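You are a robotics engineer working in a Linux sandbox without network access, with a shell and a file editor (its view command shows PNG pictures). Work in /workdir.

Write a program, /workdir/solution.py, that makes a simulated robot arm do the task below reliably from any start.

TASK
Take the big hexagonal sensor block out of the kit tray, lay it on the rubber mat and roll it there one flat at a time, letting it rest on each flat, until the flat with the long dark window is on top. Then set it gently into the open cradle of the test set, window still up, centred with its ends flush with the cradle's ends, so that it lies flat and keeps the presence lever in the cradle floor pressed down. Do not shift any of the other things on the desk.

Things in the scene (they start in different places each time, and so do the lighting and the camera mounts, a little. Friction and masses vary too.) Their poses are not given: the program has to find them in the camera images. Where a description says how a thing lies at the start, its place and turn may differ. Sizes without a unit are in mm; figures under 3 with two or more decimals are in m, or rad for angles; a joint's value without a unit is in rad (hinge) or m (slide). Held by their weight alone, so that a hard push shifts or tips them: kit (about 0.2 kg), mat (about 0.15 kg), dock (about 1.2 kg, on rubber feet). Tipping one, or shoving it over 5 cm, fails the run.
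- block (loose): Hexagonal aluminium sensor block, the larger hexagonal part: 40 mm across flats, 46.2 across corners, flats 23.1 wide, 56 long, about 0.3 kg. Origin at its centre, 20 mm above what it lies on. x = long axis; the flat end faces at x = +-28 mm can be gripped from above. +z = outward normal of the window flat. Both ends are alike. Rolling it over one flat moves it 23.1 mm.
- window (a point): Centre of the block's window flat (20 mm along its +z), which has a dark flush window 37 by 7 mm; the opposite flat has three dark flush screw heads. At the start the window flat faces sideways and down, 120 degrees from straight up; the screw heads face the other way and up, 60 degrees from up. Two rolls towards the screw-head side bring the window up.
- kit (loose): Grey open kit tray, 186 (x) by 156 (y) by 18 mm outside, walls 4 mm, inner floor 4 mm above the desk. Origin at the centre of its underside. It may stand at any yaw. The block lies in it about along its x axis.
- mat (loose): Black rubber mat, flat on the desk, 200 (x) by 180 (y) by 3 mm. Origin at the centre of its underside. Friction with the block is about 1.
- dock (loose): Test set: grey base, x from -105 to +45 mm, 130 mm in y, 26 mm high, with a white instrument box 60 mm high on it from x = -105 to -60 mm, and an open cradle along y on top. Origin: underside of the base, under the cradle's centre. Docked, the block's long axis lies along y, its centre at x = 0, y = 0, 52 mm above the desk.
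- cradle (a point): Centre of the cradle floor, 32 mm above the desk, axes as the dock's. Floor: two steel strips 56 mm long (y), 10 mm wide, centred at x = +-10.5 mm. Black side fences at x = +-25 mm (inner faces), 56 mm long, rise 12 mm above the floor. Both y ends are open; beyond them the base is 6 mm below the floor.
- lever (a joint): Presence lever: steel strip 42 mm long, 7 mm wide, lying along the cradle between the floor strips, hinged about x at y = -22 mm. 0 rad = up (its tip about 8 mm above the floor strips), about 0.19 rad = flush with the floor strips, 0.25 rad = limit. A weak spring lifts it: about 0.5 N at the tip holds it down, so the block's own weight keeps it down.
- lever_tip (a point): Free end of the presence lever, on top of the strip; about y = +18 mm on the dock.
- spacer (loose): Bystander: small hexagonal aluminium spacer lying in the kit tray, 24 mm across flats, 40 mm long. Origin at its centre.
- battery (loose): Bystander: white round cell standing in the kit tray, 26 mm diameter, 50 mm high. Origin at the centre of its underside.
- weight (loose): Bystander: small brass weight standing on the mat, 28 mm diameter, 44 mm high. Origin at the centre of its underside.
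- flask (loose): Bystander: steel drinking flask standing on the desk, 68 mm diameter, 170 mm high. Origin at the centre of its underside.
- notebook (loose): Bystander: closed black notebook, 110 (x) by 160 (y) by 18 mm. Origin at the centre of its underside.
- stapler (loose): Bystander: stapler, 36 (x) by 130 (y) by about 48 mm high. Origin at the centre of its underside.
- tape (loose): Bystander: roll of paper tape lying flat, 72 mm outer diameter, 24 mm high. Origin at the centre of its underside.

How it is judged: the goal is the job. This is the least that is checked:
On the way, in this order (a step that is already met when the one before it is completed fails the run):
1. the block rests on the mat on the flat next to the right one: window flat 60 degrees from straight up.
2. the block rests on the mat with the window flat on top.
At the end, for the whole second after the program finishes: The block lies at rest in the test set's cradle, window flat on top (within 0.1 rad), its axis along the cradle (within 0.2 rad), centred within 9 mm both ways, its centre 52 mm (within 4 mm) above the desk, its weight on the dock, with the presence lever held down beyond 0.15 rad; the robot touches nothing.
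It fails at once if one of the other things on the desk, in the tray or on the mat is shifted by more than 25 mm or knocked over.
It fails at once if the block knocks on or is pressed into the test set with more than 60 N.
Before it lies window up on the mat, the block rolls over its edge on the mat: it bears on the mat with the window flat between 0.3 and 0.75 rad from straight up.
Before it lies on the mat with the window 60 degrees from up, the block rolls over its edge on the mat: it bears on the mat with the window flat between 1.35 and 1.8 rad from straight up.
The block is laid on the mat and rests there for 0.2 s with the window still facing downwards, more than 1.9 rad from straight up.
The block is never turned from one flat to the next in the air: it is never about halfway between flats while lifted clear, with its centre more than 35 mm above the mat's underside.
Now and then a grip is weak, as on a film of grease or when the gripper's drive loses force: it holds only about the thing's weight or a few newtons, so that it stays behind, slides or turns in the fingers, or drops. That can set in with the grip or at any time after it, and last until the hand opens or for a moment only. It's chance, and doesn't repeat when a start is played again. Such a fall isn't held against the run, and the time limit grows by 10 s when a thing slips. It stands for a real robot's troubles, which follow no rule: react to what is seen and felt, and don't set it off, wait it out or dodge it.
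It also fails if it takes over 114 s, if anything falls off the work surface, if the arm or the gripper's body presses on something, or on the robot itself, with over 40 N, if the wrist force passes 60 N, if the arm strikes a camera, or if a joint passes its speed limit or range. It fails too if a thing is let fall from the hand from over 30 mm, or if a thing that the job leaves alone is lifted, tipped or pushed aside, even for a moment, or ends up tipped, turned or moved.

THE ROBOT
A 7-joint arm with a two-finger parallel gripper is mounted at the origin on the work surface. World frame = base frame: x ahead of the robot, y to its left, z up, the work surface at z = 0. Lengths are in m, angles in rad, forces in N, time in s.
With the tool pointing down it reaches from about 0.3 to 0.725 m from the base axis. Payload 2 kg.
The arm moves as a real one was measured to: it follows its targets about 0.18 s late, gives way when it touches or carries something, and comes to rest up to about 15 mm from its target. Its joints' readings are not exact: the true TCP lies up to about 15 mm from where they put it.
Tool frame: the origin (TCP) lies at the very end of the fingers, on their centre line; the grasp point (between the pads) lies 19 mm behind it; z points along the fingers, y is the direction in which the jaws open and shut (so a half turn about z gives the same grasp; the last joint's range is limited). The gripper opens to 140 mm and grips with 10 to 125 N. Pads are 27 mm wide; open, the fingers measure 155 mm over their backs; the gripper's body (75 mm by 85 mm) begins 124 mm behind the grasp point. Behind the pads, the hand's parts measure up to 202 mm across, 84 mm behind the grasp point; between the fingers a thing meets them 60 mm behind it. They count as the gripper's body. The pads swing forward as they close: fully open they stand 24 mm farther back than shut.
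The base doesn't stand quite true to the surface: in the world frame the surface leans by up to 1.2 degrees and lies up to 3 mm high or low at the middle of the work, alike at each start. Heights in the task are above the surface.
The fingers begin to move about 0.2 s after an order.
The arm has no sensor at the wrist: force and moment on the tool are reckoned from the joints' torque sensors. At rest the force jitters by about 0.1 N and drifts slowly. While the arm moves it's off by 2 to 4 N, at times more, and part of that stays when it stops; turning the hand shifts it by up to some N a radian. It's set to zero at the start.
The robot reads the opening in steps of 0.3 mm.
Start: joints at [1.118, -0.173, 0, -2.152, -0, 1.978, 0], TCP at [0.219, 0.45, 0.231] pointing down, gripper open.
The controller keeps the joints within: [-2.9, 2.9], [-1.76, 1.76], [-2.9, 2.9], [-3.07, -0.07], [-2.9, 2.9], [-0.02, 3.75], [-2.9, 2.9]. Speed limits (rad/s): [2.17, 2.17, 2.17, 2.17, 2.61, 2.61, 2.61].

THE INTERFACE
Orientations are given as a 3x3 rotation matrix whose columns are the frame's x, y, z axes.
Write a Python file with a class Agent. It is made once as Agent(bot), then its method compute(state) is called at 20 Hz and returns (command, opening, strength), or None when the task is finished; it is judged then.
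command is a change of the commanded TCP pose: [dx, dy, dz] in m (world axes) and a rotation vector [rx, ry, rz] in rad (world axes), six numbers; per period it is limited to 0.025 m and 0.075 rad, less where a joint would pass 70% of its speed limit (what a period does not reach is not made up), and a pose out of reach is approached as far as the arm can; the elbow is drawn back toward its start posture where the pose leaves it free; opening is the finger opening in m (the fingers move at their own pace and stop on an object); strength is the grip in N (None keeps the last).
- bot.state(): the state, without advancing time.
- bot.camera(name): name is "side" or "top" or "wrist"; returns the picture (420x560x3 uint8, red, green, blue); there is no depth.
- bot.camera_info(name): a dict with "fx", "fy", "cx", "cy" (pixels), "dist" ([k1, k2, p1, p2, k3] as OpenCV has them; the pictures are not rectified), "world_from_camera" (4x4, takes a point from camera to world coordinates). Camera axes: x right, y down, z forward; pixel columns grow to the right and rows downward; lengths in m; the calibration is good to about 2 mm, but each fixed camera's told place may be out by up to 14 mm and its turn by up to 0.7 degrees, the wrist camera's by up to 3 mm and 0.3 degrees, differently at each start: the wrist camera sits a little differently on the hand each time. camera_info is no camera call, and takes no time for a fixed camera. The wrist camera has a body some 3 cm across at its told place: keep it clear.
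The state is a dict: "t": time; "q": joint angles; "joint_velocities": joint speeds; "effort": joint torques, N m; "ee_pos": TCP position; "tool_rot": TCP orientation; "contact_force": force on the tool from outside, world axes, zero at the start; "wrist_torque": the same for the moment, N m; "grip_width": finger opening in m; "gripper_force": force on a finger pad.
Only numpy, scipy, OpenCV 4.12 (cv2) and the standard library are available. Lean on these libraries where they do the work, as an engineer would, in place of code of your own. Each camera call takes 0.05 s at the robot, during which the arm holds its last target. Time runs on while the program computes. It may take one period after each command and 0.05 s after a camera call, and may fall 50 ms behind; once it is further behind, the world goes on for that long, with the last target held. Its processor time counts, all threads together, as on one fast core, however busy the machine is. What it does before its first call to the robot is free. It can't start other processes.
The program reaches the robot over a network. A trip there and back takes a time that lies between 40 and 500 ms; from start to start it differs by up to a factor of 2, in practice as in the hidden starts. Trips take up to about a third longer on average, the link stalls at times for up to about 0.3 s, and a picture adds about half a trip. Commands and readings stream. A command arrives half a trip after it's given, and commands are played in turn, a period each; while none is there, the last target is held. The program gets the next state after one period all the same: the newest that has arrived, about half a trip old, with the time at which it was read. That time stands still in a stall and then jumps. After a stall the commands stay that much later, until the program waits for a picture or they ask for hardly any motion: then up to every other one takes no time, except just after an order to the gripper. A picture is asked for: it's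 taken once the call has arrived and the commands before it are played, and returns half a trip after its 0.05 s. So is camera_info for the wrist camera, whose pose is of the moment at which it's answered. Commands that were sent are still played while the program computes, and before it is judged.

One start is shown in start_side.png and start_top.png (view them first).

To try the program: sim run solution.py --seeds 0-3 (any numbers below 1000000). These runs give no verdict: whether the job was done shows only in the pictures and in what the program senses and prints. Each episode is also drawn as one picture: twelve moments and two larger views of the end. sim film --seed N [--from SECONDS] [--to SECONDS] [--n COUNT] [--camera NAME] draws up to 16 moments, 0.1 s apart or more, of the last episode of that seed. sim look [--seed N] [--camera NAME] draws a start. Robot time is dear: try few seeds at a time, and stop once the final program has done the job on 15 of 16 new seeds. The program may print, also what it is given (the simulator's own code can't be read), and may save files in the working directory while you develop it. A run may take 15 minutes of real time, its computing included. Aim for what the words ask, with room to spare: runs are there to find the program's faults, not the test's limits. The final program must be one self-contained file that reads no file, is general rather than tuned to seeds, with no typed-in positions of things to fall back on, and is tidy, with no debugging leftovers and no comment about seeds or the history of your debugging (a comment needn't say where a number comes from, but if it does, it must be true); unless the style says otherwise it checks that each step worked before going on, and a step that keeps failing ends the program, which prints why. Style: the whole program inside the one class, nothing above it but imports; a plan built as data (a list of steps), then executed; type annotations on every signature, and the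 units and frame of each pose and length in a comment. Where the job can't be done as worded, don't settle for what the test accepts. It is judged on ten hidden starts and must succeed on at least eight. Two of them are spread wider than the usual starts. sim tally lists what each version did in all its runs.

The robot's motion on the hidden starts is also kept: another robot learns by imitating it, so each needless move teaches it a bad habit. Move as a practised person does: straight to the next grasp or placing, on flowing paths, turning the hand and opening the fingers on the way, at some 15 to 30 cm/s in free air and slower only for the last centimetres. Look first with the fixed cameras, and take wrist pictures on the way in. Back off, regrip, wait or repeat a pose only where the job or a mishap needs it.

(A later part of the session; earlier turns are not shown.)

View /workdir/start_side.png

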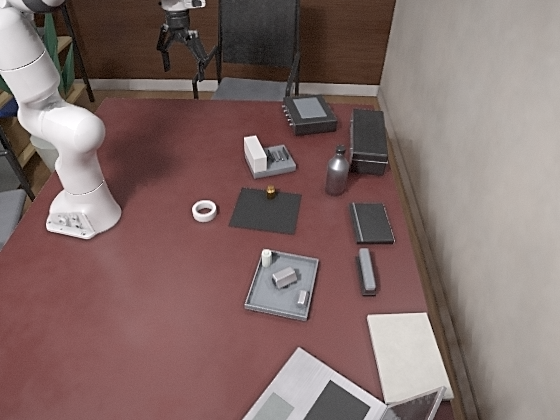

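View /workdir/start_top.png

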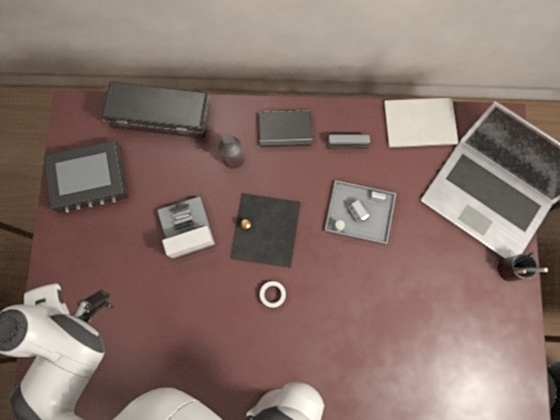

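```bash
cd /workdir; python3 - <<'E'
s=open('solution.py').read()
a=s.index("    def _block_edges(");b=s.index("    def _build_models")
s=s[:a]+'''    def _flat(self, turns: int, edges: list[Edge]) -> list[Edge]:
        """Edges given on the block's top flat, moved to the flat `turns` further round."""
        turn = self._frames(np.array([0, 0, 0, 0, turns * self.FLAT]))[:3, :3].T
        return [e._replace(points=e.points @ turn, across=e.across @ turn, normal=e.normal @ turn) for e in edges]

'''+s[b:]
s=s.replace("        shape, marks = self._block_edges()\n","""        outline = self._rectangle((0, 0, self.APOTHEM), (self.SIDE / 2, self.LENGTH / 2 - 0.0003))
        window = self._rectangle((0, 0, self.APOTHEM), (0.0035, 0.0185), sign=1, weight=1.5)
        head = self._arc(self.APOTHEM, 0.003, -np.pi / 4, 7 * np.pi / 4, sign=1, weight=2.0)
        screws = self._flat(3, [head._replace(points=head.points + (0, y, 0)) for y in (-0.018, 0, 0.018)])
""")
s=s.replace('''"block shape": shape,
            "block": shape + marks,''','''"block shape": [edge for turns in (-1, 0, 1) for edge in self._flat(turns, outline)],
            "block": [edge for turns in range(6) for edge in self._flat(turns, outline)] + window + screws,''')
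s=s.replace("weight: float = 1.0, normals: Sequence = ((0, 0, 1),) * 2) -> Edge:","weight: float = 1.0) -> Edge:").replace("np.array(normals), sign","np.array([0, 0, 1]), sign")
s=s.replace("normals: np.ndarray  # the two faces that meet at it; it shows if either does","normal: np.ndarray   # of the face it lies on")
s=s.replace("""            facing = np.maximum(to_eye @ model.normals[:, 0].T, to_eye @ model.normals[:, 1].T)
            scores.append(evidence * np.clip(facing / 0.35, 0, 1) @""","""            scores.append(evidence * np.clip(to_eye @ model.normal.T / 0.35, 0, 1) @""")
open('solution.py','w').write(s)
E
cat > dev/common.py <<'E'
import sys,pickle,time,cv2,numpy as np
sys.path.insert(0,'/workdir')
from solution import Agent
np.set_printoptions(precision=4,suppress=True,linewidth=200)
class Fake:
    def __init__(s,st): s.st=st
    def state(s): return s.st
def draw(A,view,name,pose,im,k,off=(0,0),col=(0,255,0)):
    m=A.models[name];F=A._frames(pose);d=(view.eye-F[:3,3])@F[:3,:3]
    for pts,n in zip(m.points,m.normal):
        if n@d<=0: continue
        h=np.c_[pts,np.ones(len(pts))]@(view.projection@F).T
        for p in ((h[:,:2]/h[:,2:]-off+.5)*k-.5): cv2.circle(im,tuple(np.round(p).astype(int).tolist()),1,col,-1)
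def crop(A,view,items,r,size=300):
    h=view.projection@np.r_[items[0][1][:3],1];c=np.round(h[:2]/h[2]).astype(int);c=np.clip(c,r,[560-r,420-r]);o=c-r
    im=cv2.resize(view.rgb[o[1]:o[1]+2*r,o[0]:o[0]+2*r,::-1].astype(np.uint8),(size,size),interpolation=cv2.INTER_CUBIC)
    for n,p in items: draw(A,view,n,p,im,size/2/r,o)
    return im
def sheet(ims,n,fn='m.png'):
    ims=list(ims)+[ims[0]*0]*(-len(ims)%n)
    cv2.imwrite(fn,np.vstack([np.hstack(ims[i:i+n]) for i in range(0,len(ims),n)]))
E
cat > dev/t_top.py <<'E'
from common import *
ims=[]
for s in range(24):
    d=pickle.load(open(f'data/seed{s}.pkl','rb'));A=Agent(Fake(d['st']))
    sc=[];m0=A._match
    def m(v,n,*a):
        r=m0(v,n,*a);sc.append((n,round(float(r[1]),2)));return r
    A._match=m
    t=time.process_time();top,side=A._view(d['top'],d['top_i']),A._view(d['side'],d['side_i']);A._see_desk(top,side)
    print(s,'%.2f'%(time.process_time()-t),sc,A._turns(A.block),A.flask[:2],A.mat[[0,1,3]],A.dock[[0,1,3]])
    im=cv2.resize(top.rgb[70:330,90:490,::-1].astype(np.uint8),None,fx=1.2,fy=1.2)
    for n,p in [('mat',A.mat),('dock',A.dock),('tray',A.tray),('block shape',A.block),('flask from above',A.flask)]: draw(A,top,n,p,im,1.2,(90,70))
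    ims.append(im)
sheet(ims,4)
E
python3 dev/t_top.py
```

View /workdir/m.png

```text
0 0.22 [('mat', 0.39), ('dock', 0.53), ('tray', 0.39), ('block', 0.21), ('mat', 0.4)] -2 [0.881 0.112] [ 0.5605 -0.0211  0.2187] [ 0.4801 -0.3525  0.2258]
1 0.16 [('mat', 0.4), ('dock', 0.5), ('tray', 0.33), ('block', 0.18), ('mat', 0.41)] -2 [0.675 0.336] [ 0.6122  0.1215 -0.1019] [ 0.5047  0.3973 -0.101 ]
2 0.20 [('mat', 0.4), ('dock', 0.48), ('tray', 0.36), ('block', 0.2), ('mat', 0.36)] 2 [0.727 0.154] [ 0.5391 -0.1016 -0.0333] [ 0.3952 -0.3296 -0.4633]
3 0.20 [('mat', 0.42), ('dock', 0.55), ('tray', 0.31), ('block', 0.16), ('mat', 0.42)] -2 [0.801 0.151] [ 0.5622 -0.0419 -0.0375] [ 0.3992  0.37   -0.3527]
4 0.15 [('mat', 0.41), ('dock', 0.53), ('tray', 0.32), ('block', 0.16), ('mat', 0.36)] 2 [0.756 0.182] [ 0.4822 -0.003  -0.0555] [ 0.4774 -0.2572 -0.3494]
5 0.20 [('mat', 0.45), ('dock', 0.54), ('tray', 0.37), ('block', 0.17), ('mat', 0.38)] 2 [0.762 0.185] [ 0.5208  0.0406 -0.0441] [ 0.5567  0.348  -0.4812]
6 0.19 [('mat', 0.38), ('dock', 0.54), ('tray', 0.39), ('block', 0.18), ('mat', 0.38)] -2 [ 0.44  -0.353] [ 0.6444  0.0202 -0.2871] [ 0.4354 -0.3324 -0.1763]
7 0.20 [('mat', 0.39), ('dock', 0.53), ('tray', 0.35), ('block', 0.14), ('mat', 0.4)] 2 [0.752 0.171] [ 0.6449 -0.0412 -0.1443] [0.4721 0.2807 0.3262]
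8 0.21 [('mat', 0.43), ('dock', 0.54), ('tray', 0.37), ('block', 0.18), ('mat', 0.39)] 2 [0.329 0.056] [ 0.4759 -0.0849 -0.1916] [ 0.4197 -0.2924 -0.1417]
9 0.18 [('mat', 0.37), ('dock', 0.54), ('tray', 0.35), ('block', 0.15), ('mat', 0.29)] 2 [0.787 0.189] [ 0.4632  0.109  -0.3001] [0.4729 0.4035 0.4055]
10 0.18 [('mat', 0.37), ('dock', 0.5), ('tray', 0.32), ('block', 0.14), ('mat', 0.33)] -2 [0.885 0.157] [0.659  0.1078 0.05  ] [ 0.479  -0.2564  0.3377]
11 0.19 [('mat', 0.46), ('dock', 0.5), ('tray', 0.4), ('block', 0.19), ('mat', 0.4)] -2 [ 0.349 -0.06 ] [ 0.519  -0.0921 -0.2471] [0.5176 0.3491 0.3404]
12 0.22 [('mat', 0.36), ('dock', 0.52), ('tray', 0.37), ('block', 0.21), ('mat', 0.41)] -2 [0.717 0.263] [ 0.6425  0.089  -0.2329] [ 0.5706  0.3305 -0.3949]
13 0.22 [('mat', 0.32), ('dock', 0.48), ('tray', 0.32), ('block', 0.16), ('mat', 0.31)] 2 [0.727 0.283] [ 0.6895  0.0794 -0.245 ] [ 0.4828  0.3444 -0.4939]
14 0.21 [('mat', 0.4), ('dock', 0.48), ('tray', 0.34), ('block', 0.2), ('mat', 0.34)] -2 [0.707 0.224] [0.5573 0.0474 0.0978] [0.4408 0.4169 0.2194]
15 0.19 [('mat', 0.34), ('dock', 0.52), ('tray', 0.3), ('block', 0.18), ('mat', 0.41)] -2 [0.752 0.164] [0.6736 0.0043 0.0301] [ 0.5727 -0.194  -0.1551]
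16 0.20 [('mat', 0.41), ('dock', 0.53), ('tray', 0.36), ('block', 0.18), ('mat', 0.4)] 2 [ 0.455 -0.276] [ 0.5098 -0.0381 -0.2177] [ 0.4399 -0.2584  0.1535]
17 0.21 [('mat', 0.38), ('dock', 0.5), ('tray', 0.35), ('block', 0.13), ('mat', 0.34)] -2 [ 0.475 -0.308] [ 0.4067 -0.0514 -0.25  ] [ 0.463  -0.2914  0.1104]
18 0.18 [('mat', 0.39), ('dock', 0.48), ('tray', 0.35), ('block', 0.16), ('mat', 0.37)] 2 [0.682 0.266] [0.6524 0.103  0.2427] [0.5305 0.3579 0.0699]
19 0.20 [('mat', 0.38), ('dock', 0.5), ('tray', 0.3), ('block', 0.2), ('mat', 0.42)] -2 [ 0.381 -0.021] [ 0.6018 -0.0392 -0.0439] [0.5227 0.2434 0.0458]
20 0.19 [('mat', 0.41), ('dock', 0.5), ('tray', 0.29), ('block', 0.2), ('mat', 0.43)] -2 [ 0.356 -0.011] [ 0.5256 -0.0388 -0.1128] [0.5642 0.2177 0.4843]
21 0.19 [('mat', 0.39), ('dock', 0.5), ('tray', 0.33), ('block', 0.19), ('mat', 0.42)] 2 [ 0.703 -0.315] [ 0.6297 -0.1153  0.2879] [ 0.399  -0.3772 -0.3893]
22 0.20 [('mat', 0.37), ('dock', 0.55), ('tray', 0.37), ('block', 0.2), ('mat', 0.32)] 2 [0.685 0.273] [ 0.6508  0.1114 -0.013 ] [0.4984 0.3089 0.3264]
23 0.21 [('mat', 0.35), ('dock', 0.51), ('tray', 0.29), ('block', 0.19), ('mat', 0.41)] 2 [0.78  0.133] [ 0.5972  0.0394 -0.1718] [0.3709 0.2312 0.2786]
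```

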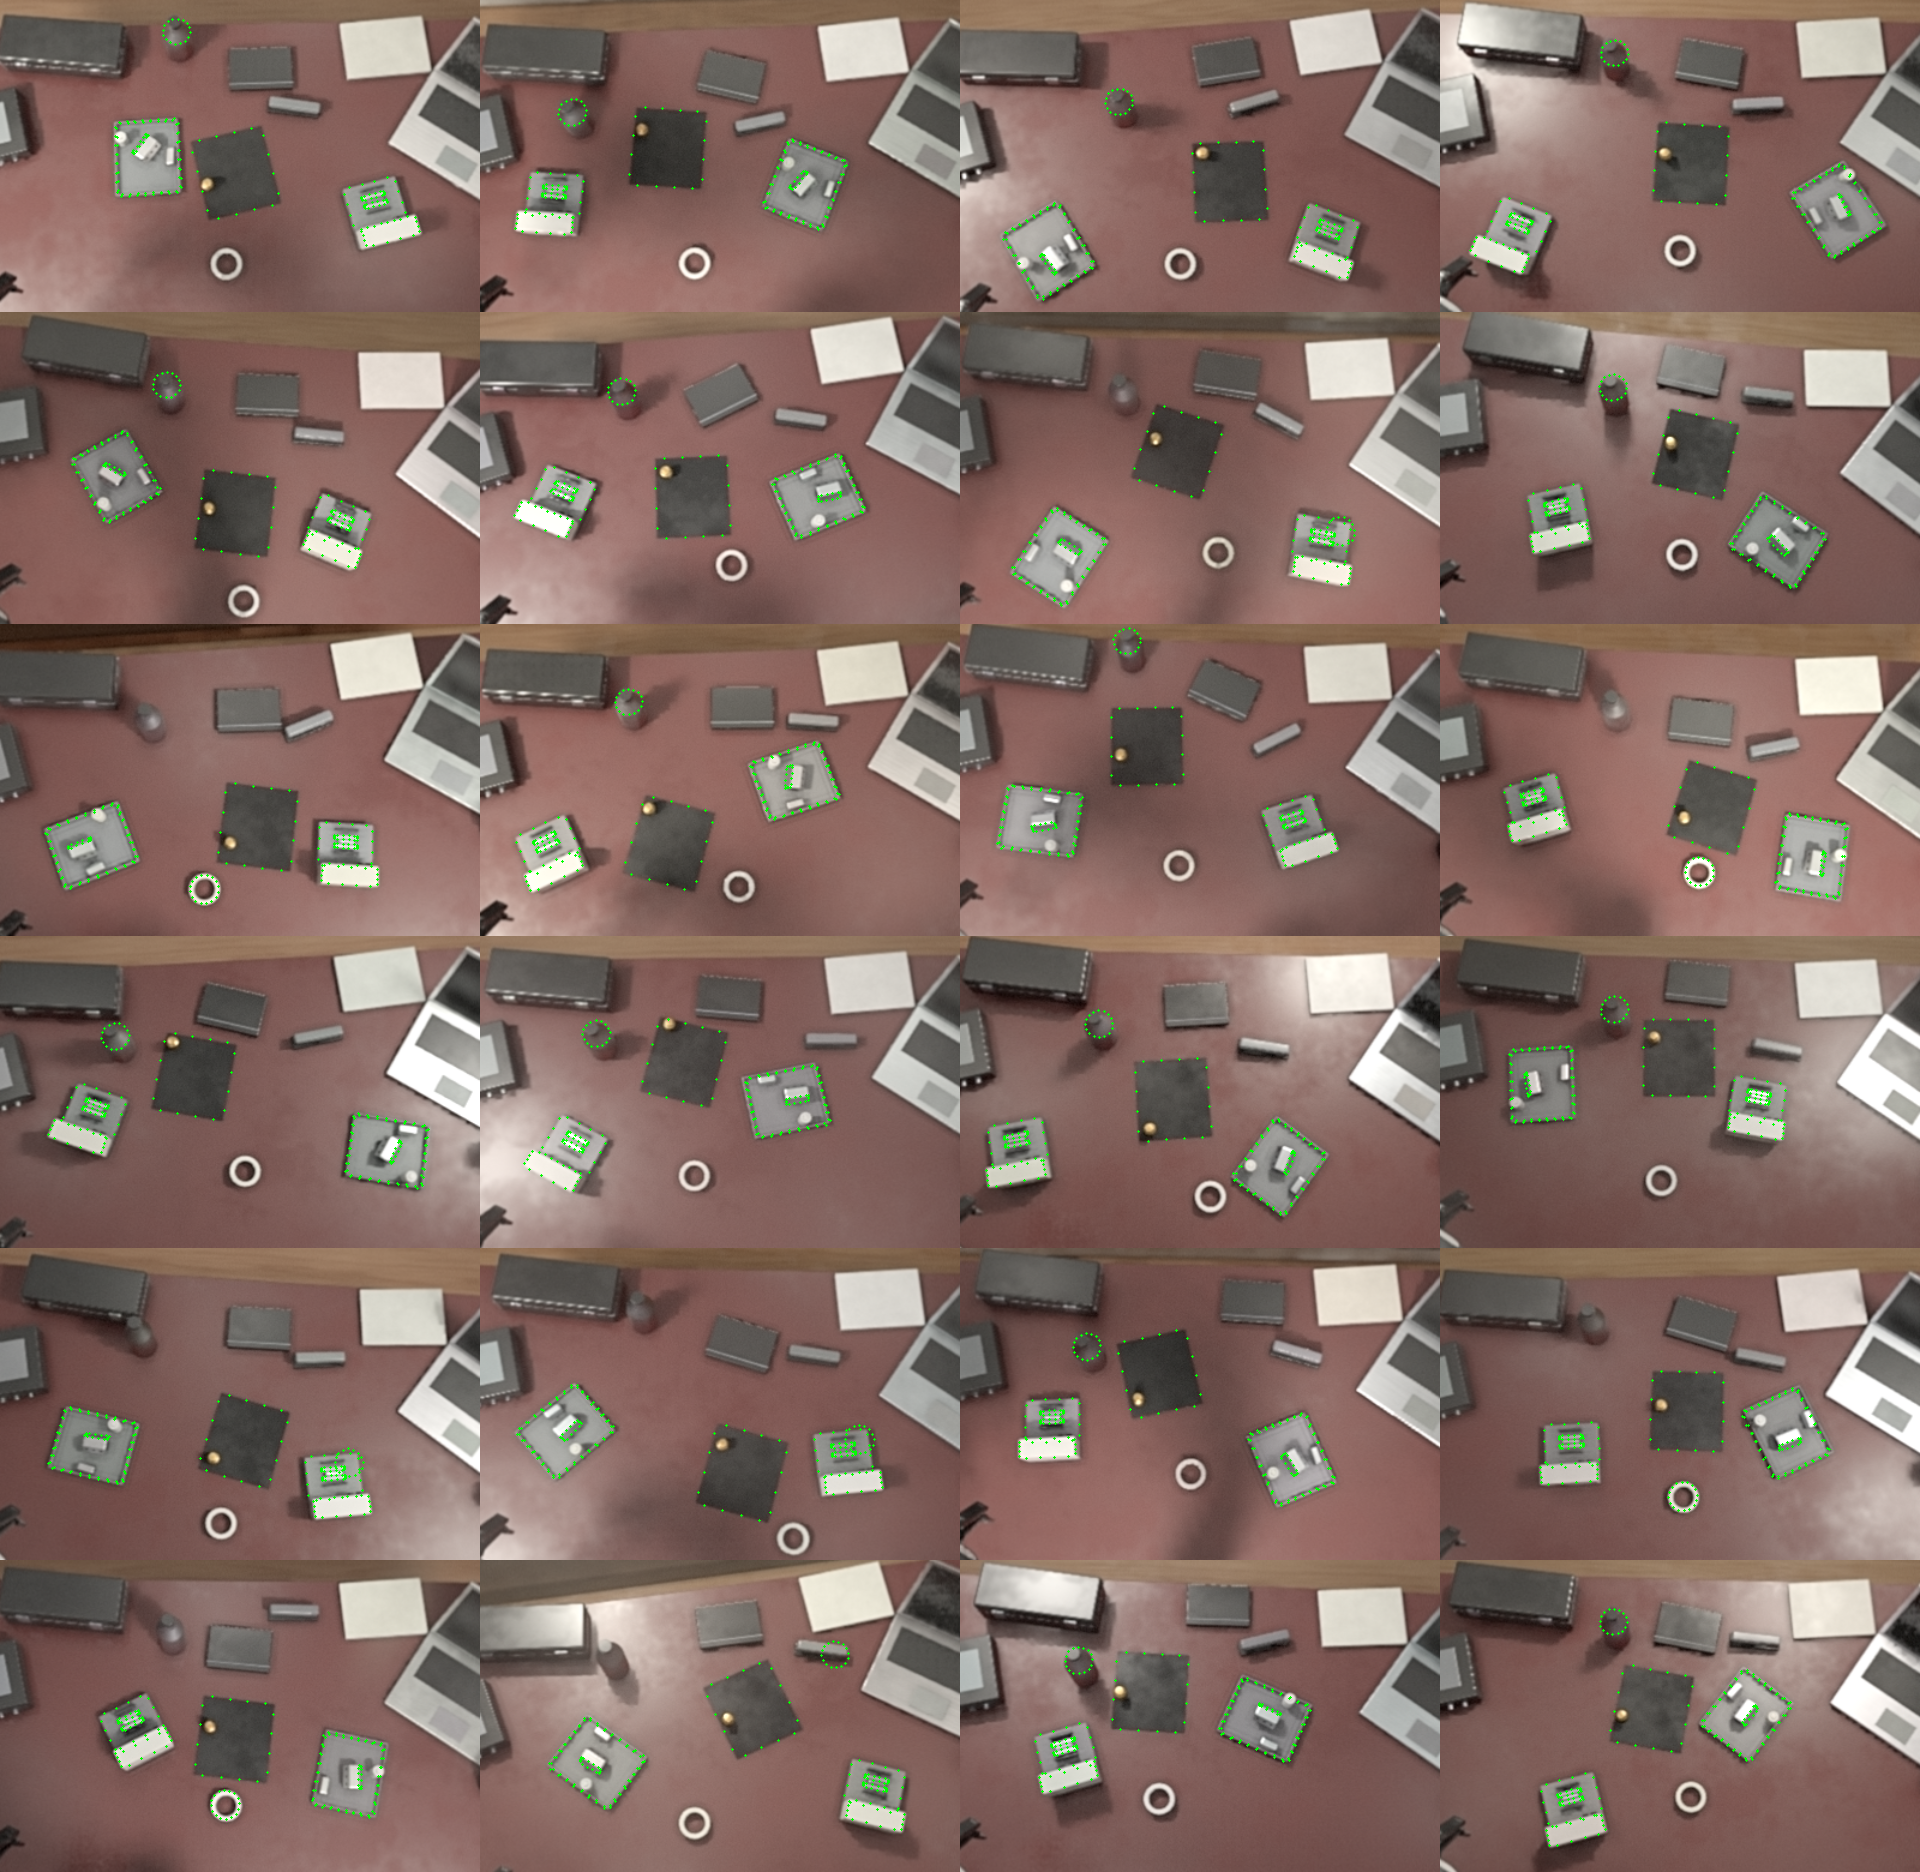

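```bash
cd /workdir; python3 - <<'E'
s=open('solution.py').read()
a=s.index('            "flask from above": [');b=s.index("        }\n        return {name")
s=s[:a]+'''            "flask from above": [self._arc(0.125, 0.032, a, a + np.pi / 2, **grey) for a in quarters]
            + [self._arc(0.06, 0.038, a, a + np.pi / 2, sign=1, weight=0.7) for a in quarters],
            "flask": [self._line((0, y * 0.034, z), (0, y * 0.034, z + 0.055), (0, y, 0), sign=1)
                      for y in (-1, 1) for z in (0, 0.055)]
            + [self._line((0, y * 0.034, 0.09), (0, y * 0.028, 0.135), (0, y, 0), **grey) for y in (-1, 1)]
            + [self._arc(0.002, 0.034, a, a + np.pi / 2, sign=1) for a in quarters[1:3]],
'''+s[b:]
s=s.replace('''        from_top = self._score(top, "flask from above", cells, 0.008)
        cells = cells[np.argsort(-from_top)[:400]]
''','''        for thing in (self.mat, self.dock, self.tray):
            cells = cells[np.linalg.norm((cells - thing)[:, :2], axis=1) > 0.085]
        cells = cells[np.argsort(-self._score(top, "flask from above", cells, 0.008))[:400]]
''')
open('solution.py','w').write(s)
E
cat > dev/t_flask.py <<'E'
from common import *
import glob
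ims=[]
for s in range(24):
    d=pickle.load(open(f'data/seed{s}.pkl','rb'));A=Agent(Fake(d['st']))
    rec=[];s0=A._score
    def sc(v,n,p,g):
        r=s0(v,n,p,g);rec.append((p,r));return r
    A._score=sc
    top,side=A._view(d['top'],d['top_i']),A._view(d['side'],d['side_i']);A._see_desk(top,side)
    (p,a),(p2,b)=rec[-2:];t=a+b;i=t.argmax();far=np.linalg.norm((p-p[i])[:,:2],axis=1)>.05;j=np.where(far,t,-9).argmax()
    print(s,p[i,:2],'%.2f %.2f | next %.2f %.2f'%(a[i],b[i],a[j],b[j]),p[j,:2])
    ims+=[crop(A,top,[('flask from above',p[i])],40,200),crop(A,side,[('flask',p2[i])],50,200)]
sheet(ims,8)
E
python3 dev/t_flask.py
```

View /workdir/m.png

```text
0 [0.882 0.105] 0.05 0.32 | next 0.17 0.12 [ 0.766 -0.144]
1 [0.678 0.332] 0.13 0.37 | next 0.06 0.21 [0.857 0.27 ]
2 [0.727 0.151] 0.28 0.56 | next 0.22 0.08 [0.717 0.497]
3 [0.798 0.15 ] 0.26 0.18 | next 0.02 0.29 [ 0.777 -0.137]
4 [0.748 0.175] 0.14 -0.00 | next 0.01 0.11 [0.868 0.259]
5 [0.762 0.185] 0.22 0.29 | next 0.17 0.31 [0.472 0.304]
6 [0.769 0.154] 0.10 0.10 | next 0.12 0.06 [ 0.832 -0.147]
7 [0.752 0.171] 0.32 0.26 | next 0.25 0.05 [ 0.762 -0.22 ]
8 [ 0.707 -0.238] 0.15 0.06 | next 0.18 0.02 [0.794 0.252]
9 [0.787 0.178] 0.14 0.22 | next 0.17 0.17 [0.416 0.287]
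10 [0.888 0.154] 0.26 0.23 | next 0.08 0.14 [0.591 0.046]
11 [ 0.671 -0.241] 0.12 0.11 | next 0.04 0.12 [0.861 0.259]
12 [0.713 0.255] 0.10 0.13 | next 0.05 0.17 [0.878 0.27 ]
13 [0.727 0.28 ] 0.24 0.55 | next 0.06 0.30 [0.724 0.227]
14 [0.706 0.224] 0.28 0.18 | next 0.12 0.14 [0.871 0.283]
15 [0.748 0.161] 0.17 0.08 | next 0.05 0.20 [ 0.608 -0.056]
16 [0.738 0.231] 0.07 0.12 | next 0.02 0.15 [0.867 0.245]
17 [0.861 0.242] 0.08 0.27 | next 0.12 0.15 [0.783 0.192]
18 [0.682 0.266] 0.26 0.33 | next 0.04 0.15 [ 0.686 -0.273]
19 [0.805 0.185] 0.18 0.16 | next 0.02 0.21 [0.889 0.277]
20 [ 0.584 -0.101] 0.08 0.18 | next 0.07 0.16 [0.871 0.252]
21 [0.78  0.206] 0.19 0.16 | next 0.26 -0.00 [ 0.703 -0.318]
22 [0.685 0.273] 0.30 0.40 | next 0.08 0.19 [ 0.832 -0.101]
23 [0.78 0.13] 0.34 0.26 | next 0.04 0.24 [0.874 0.252]
```

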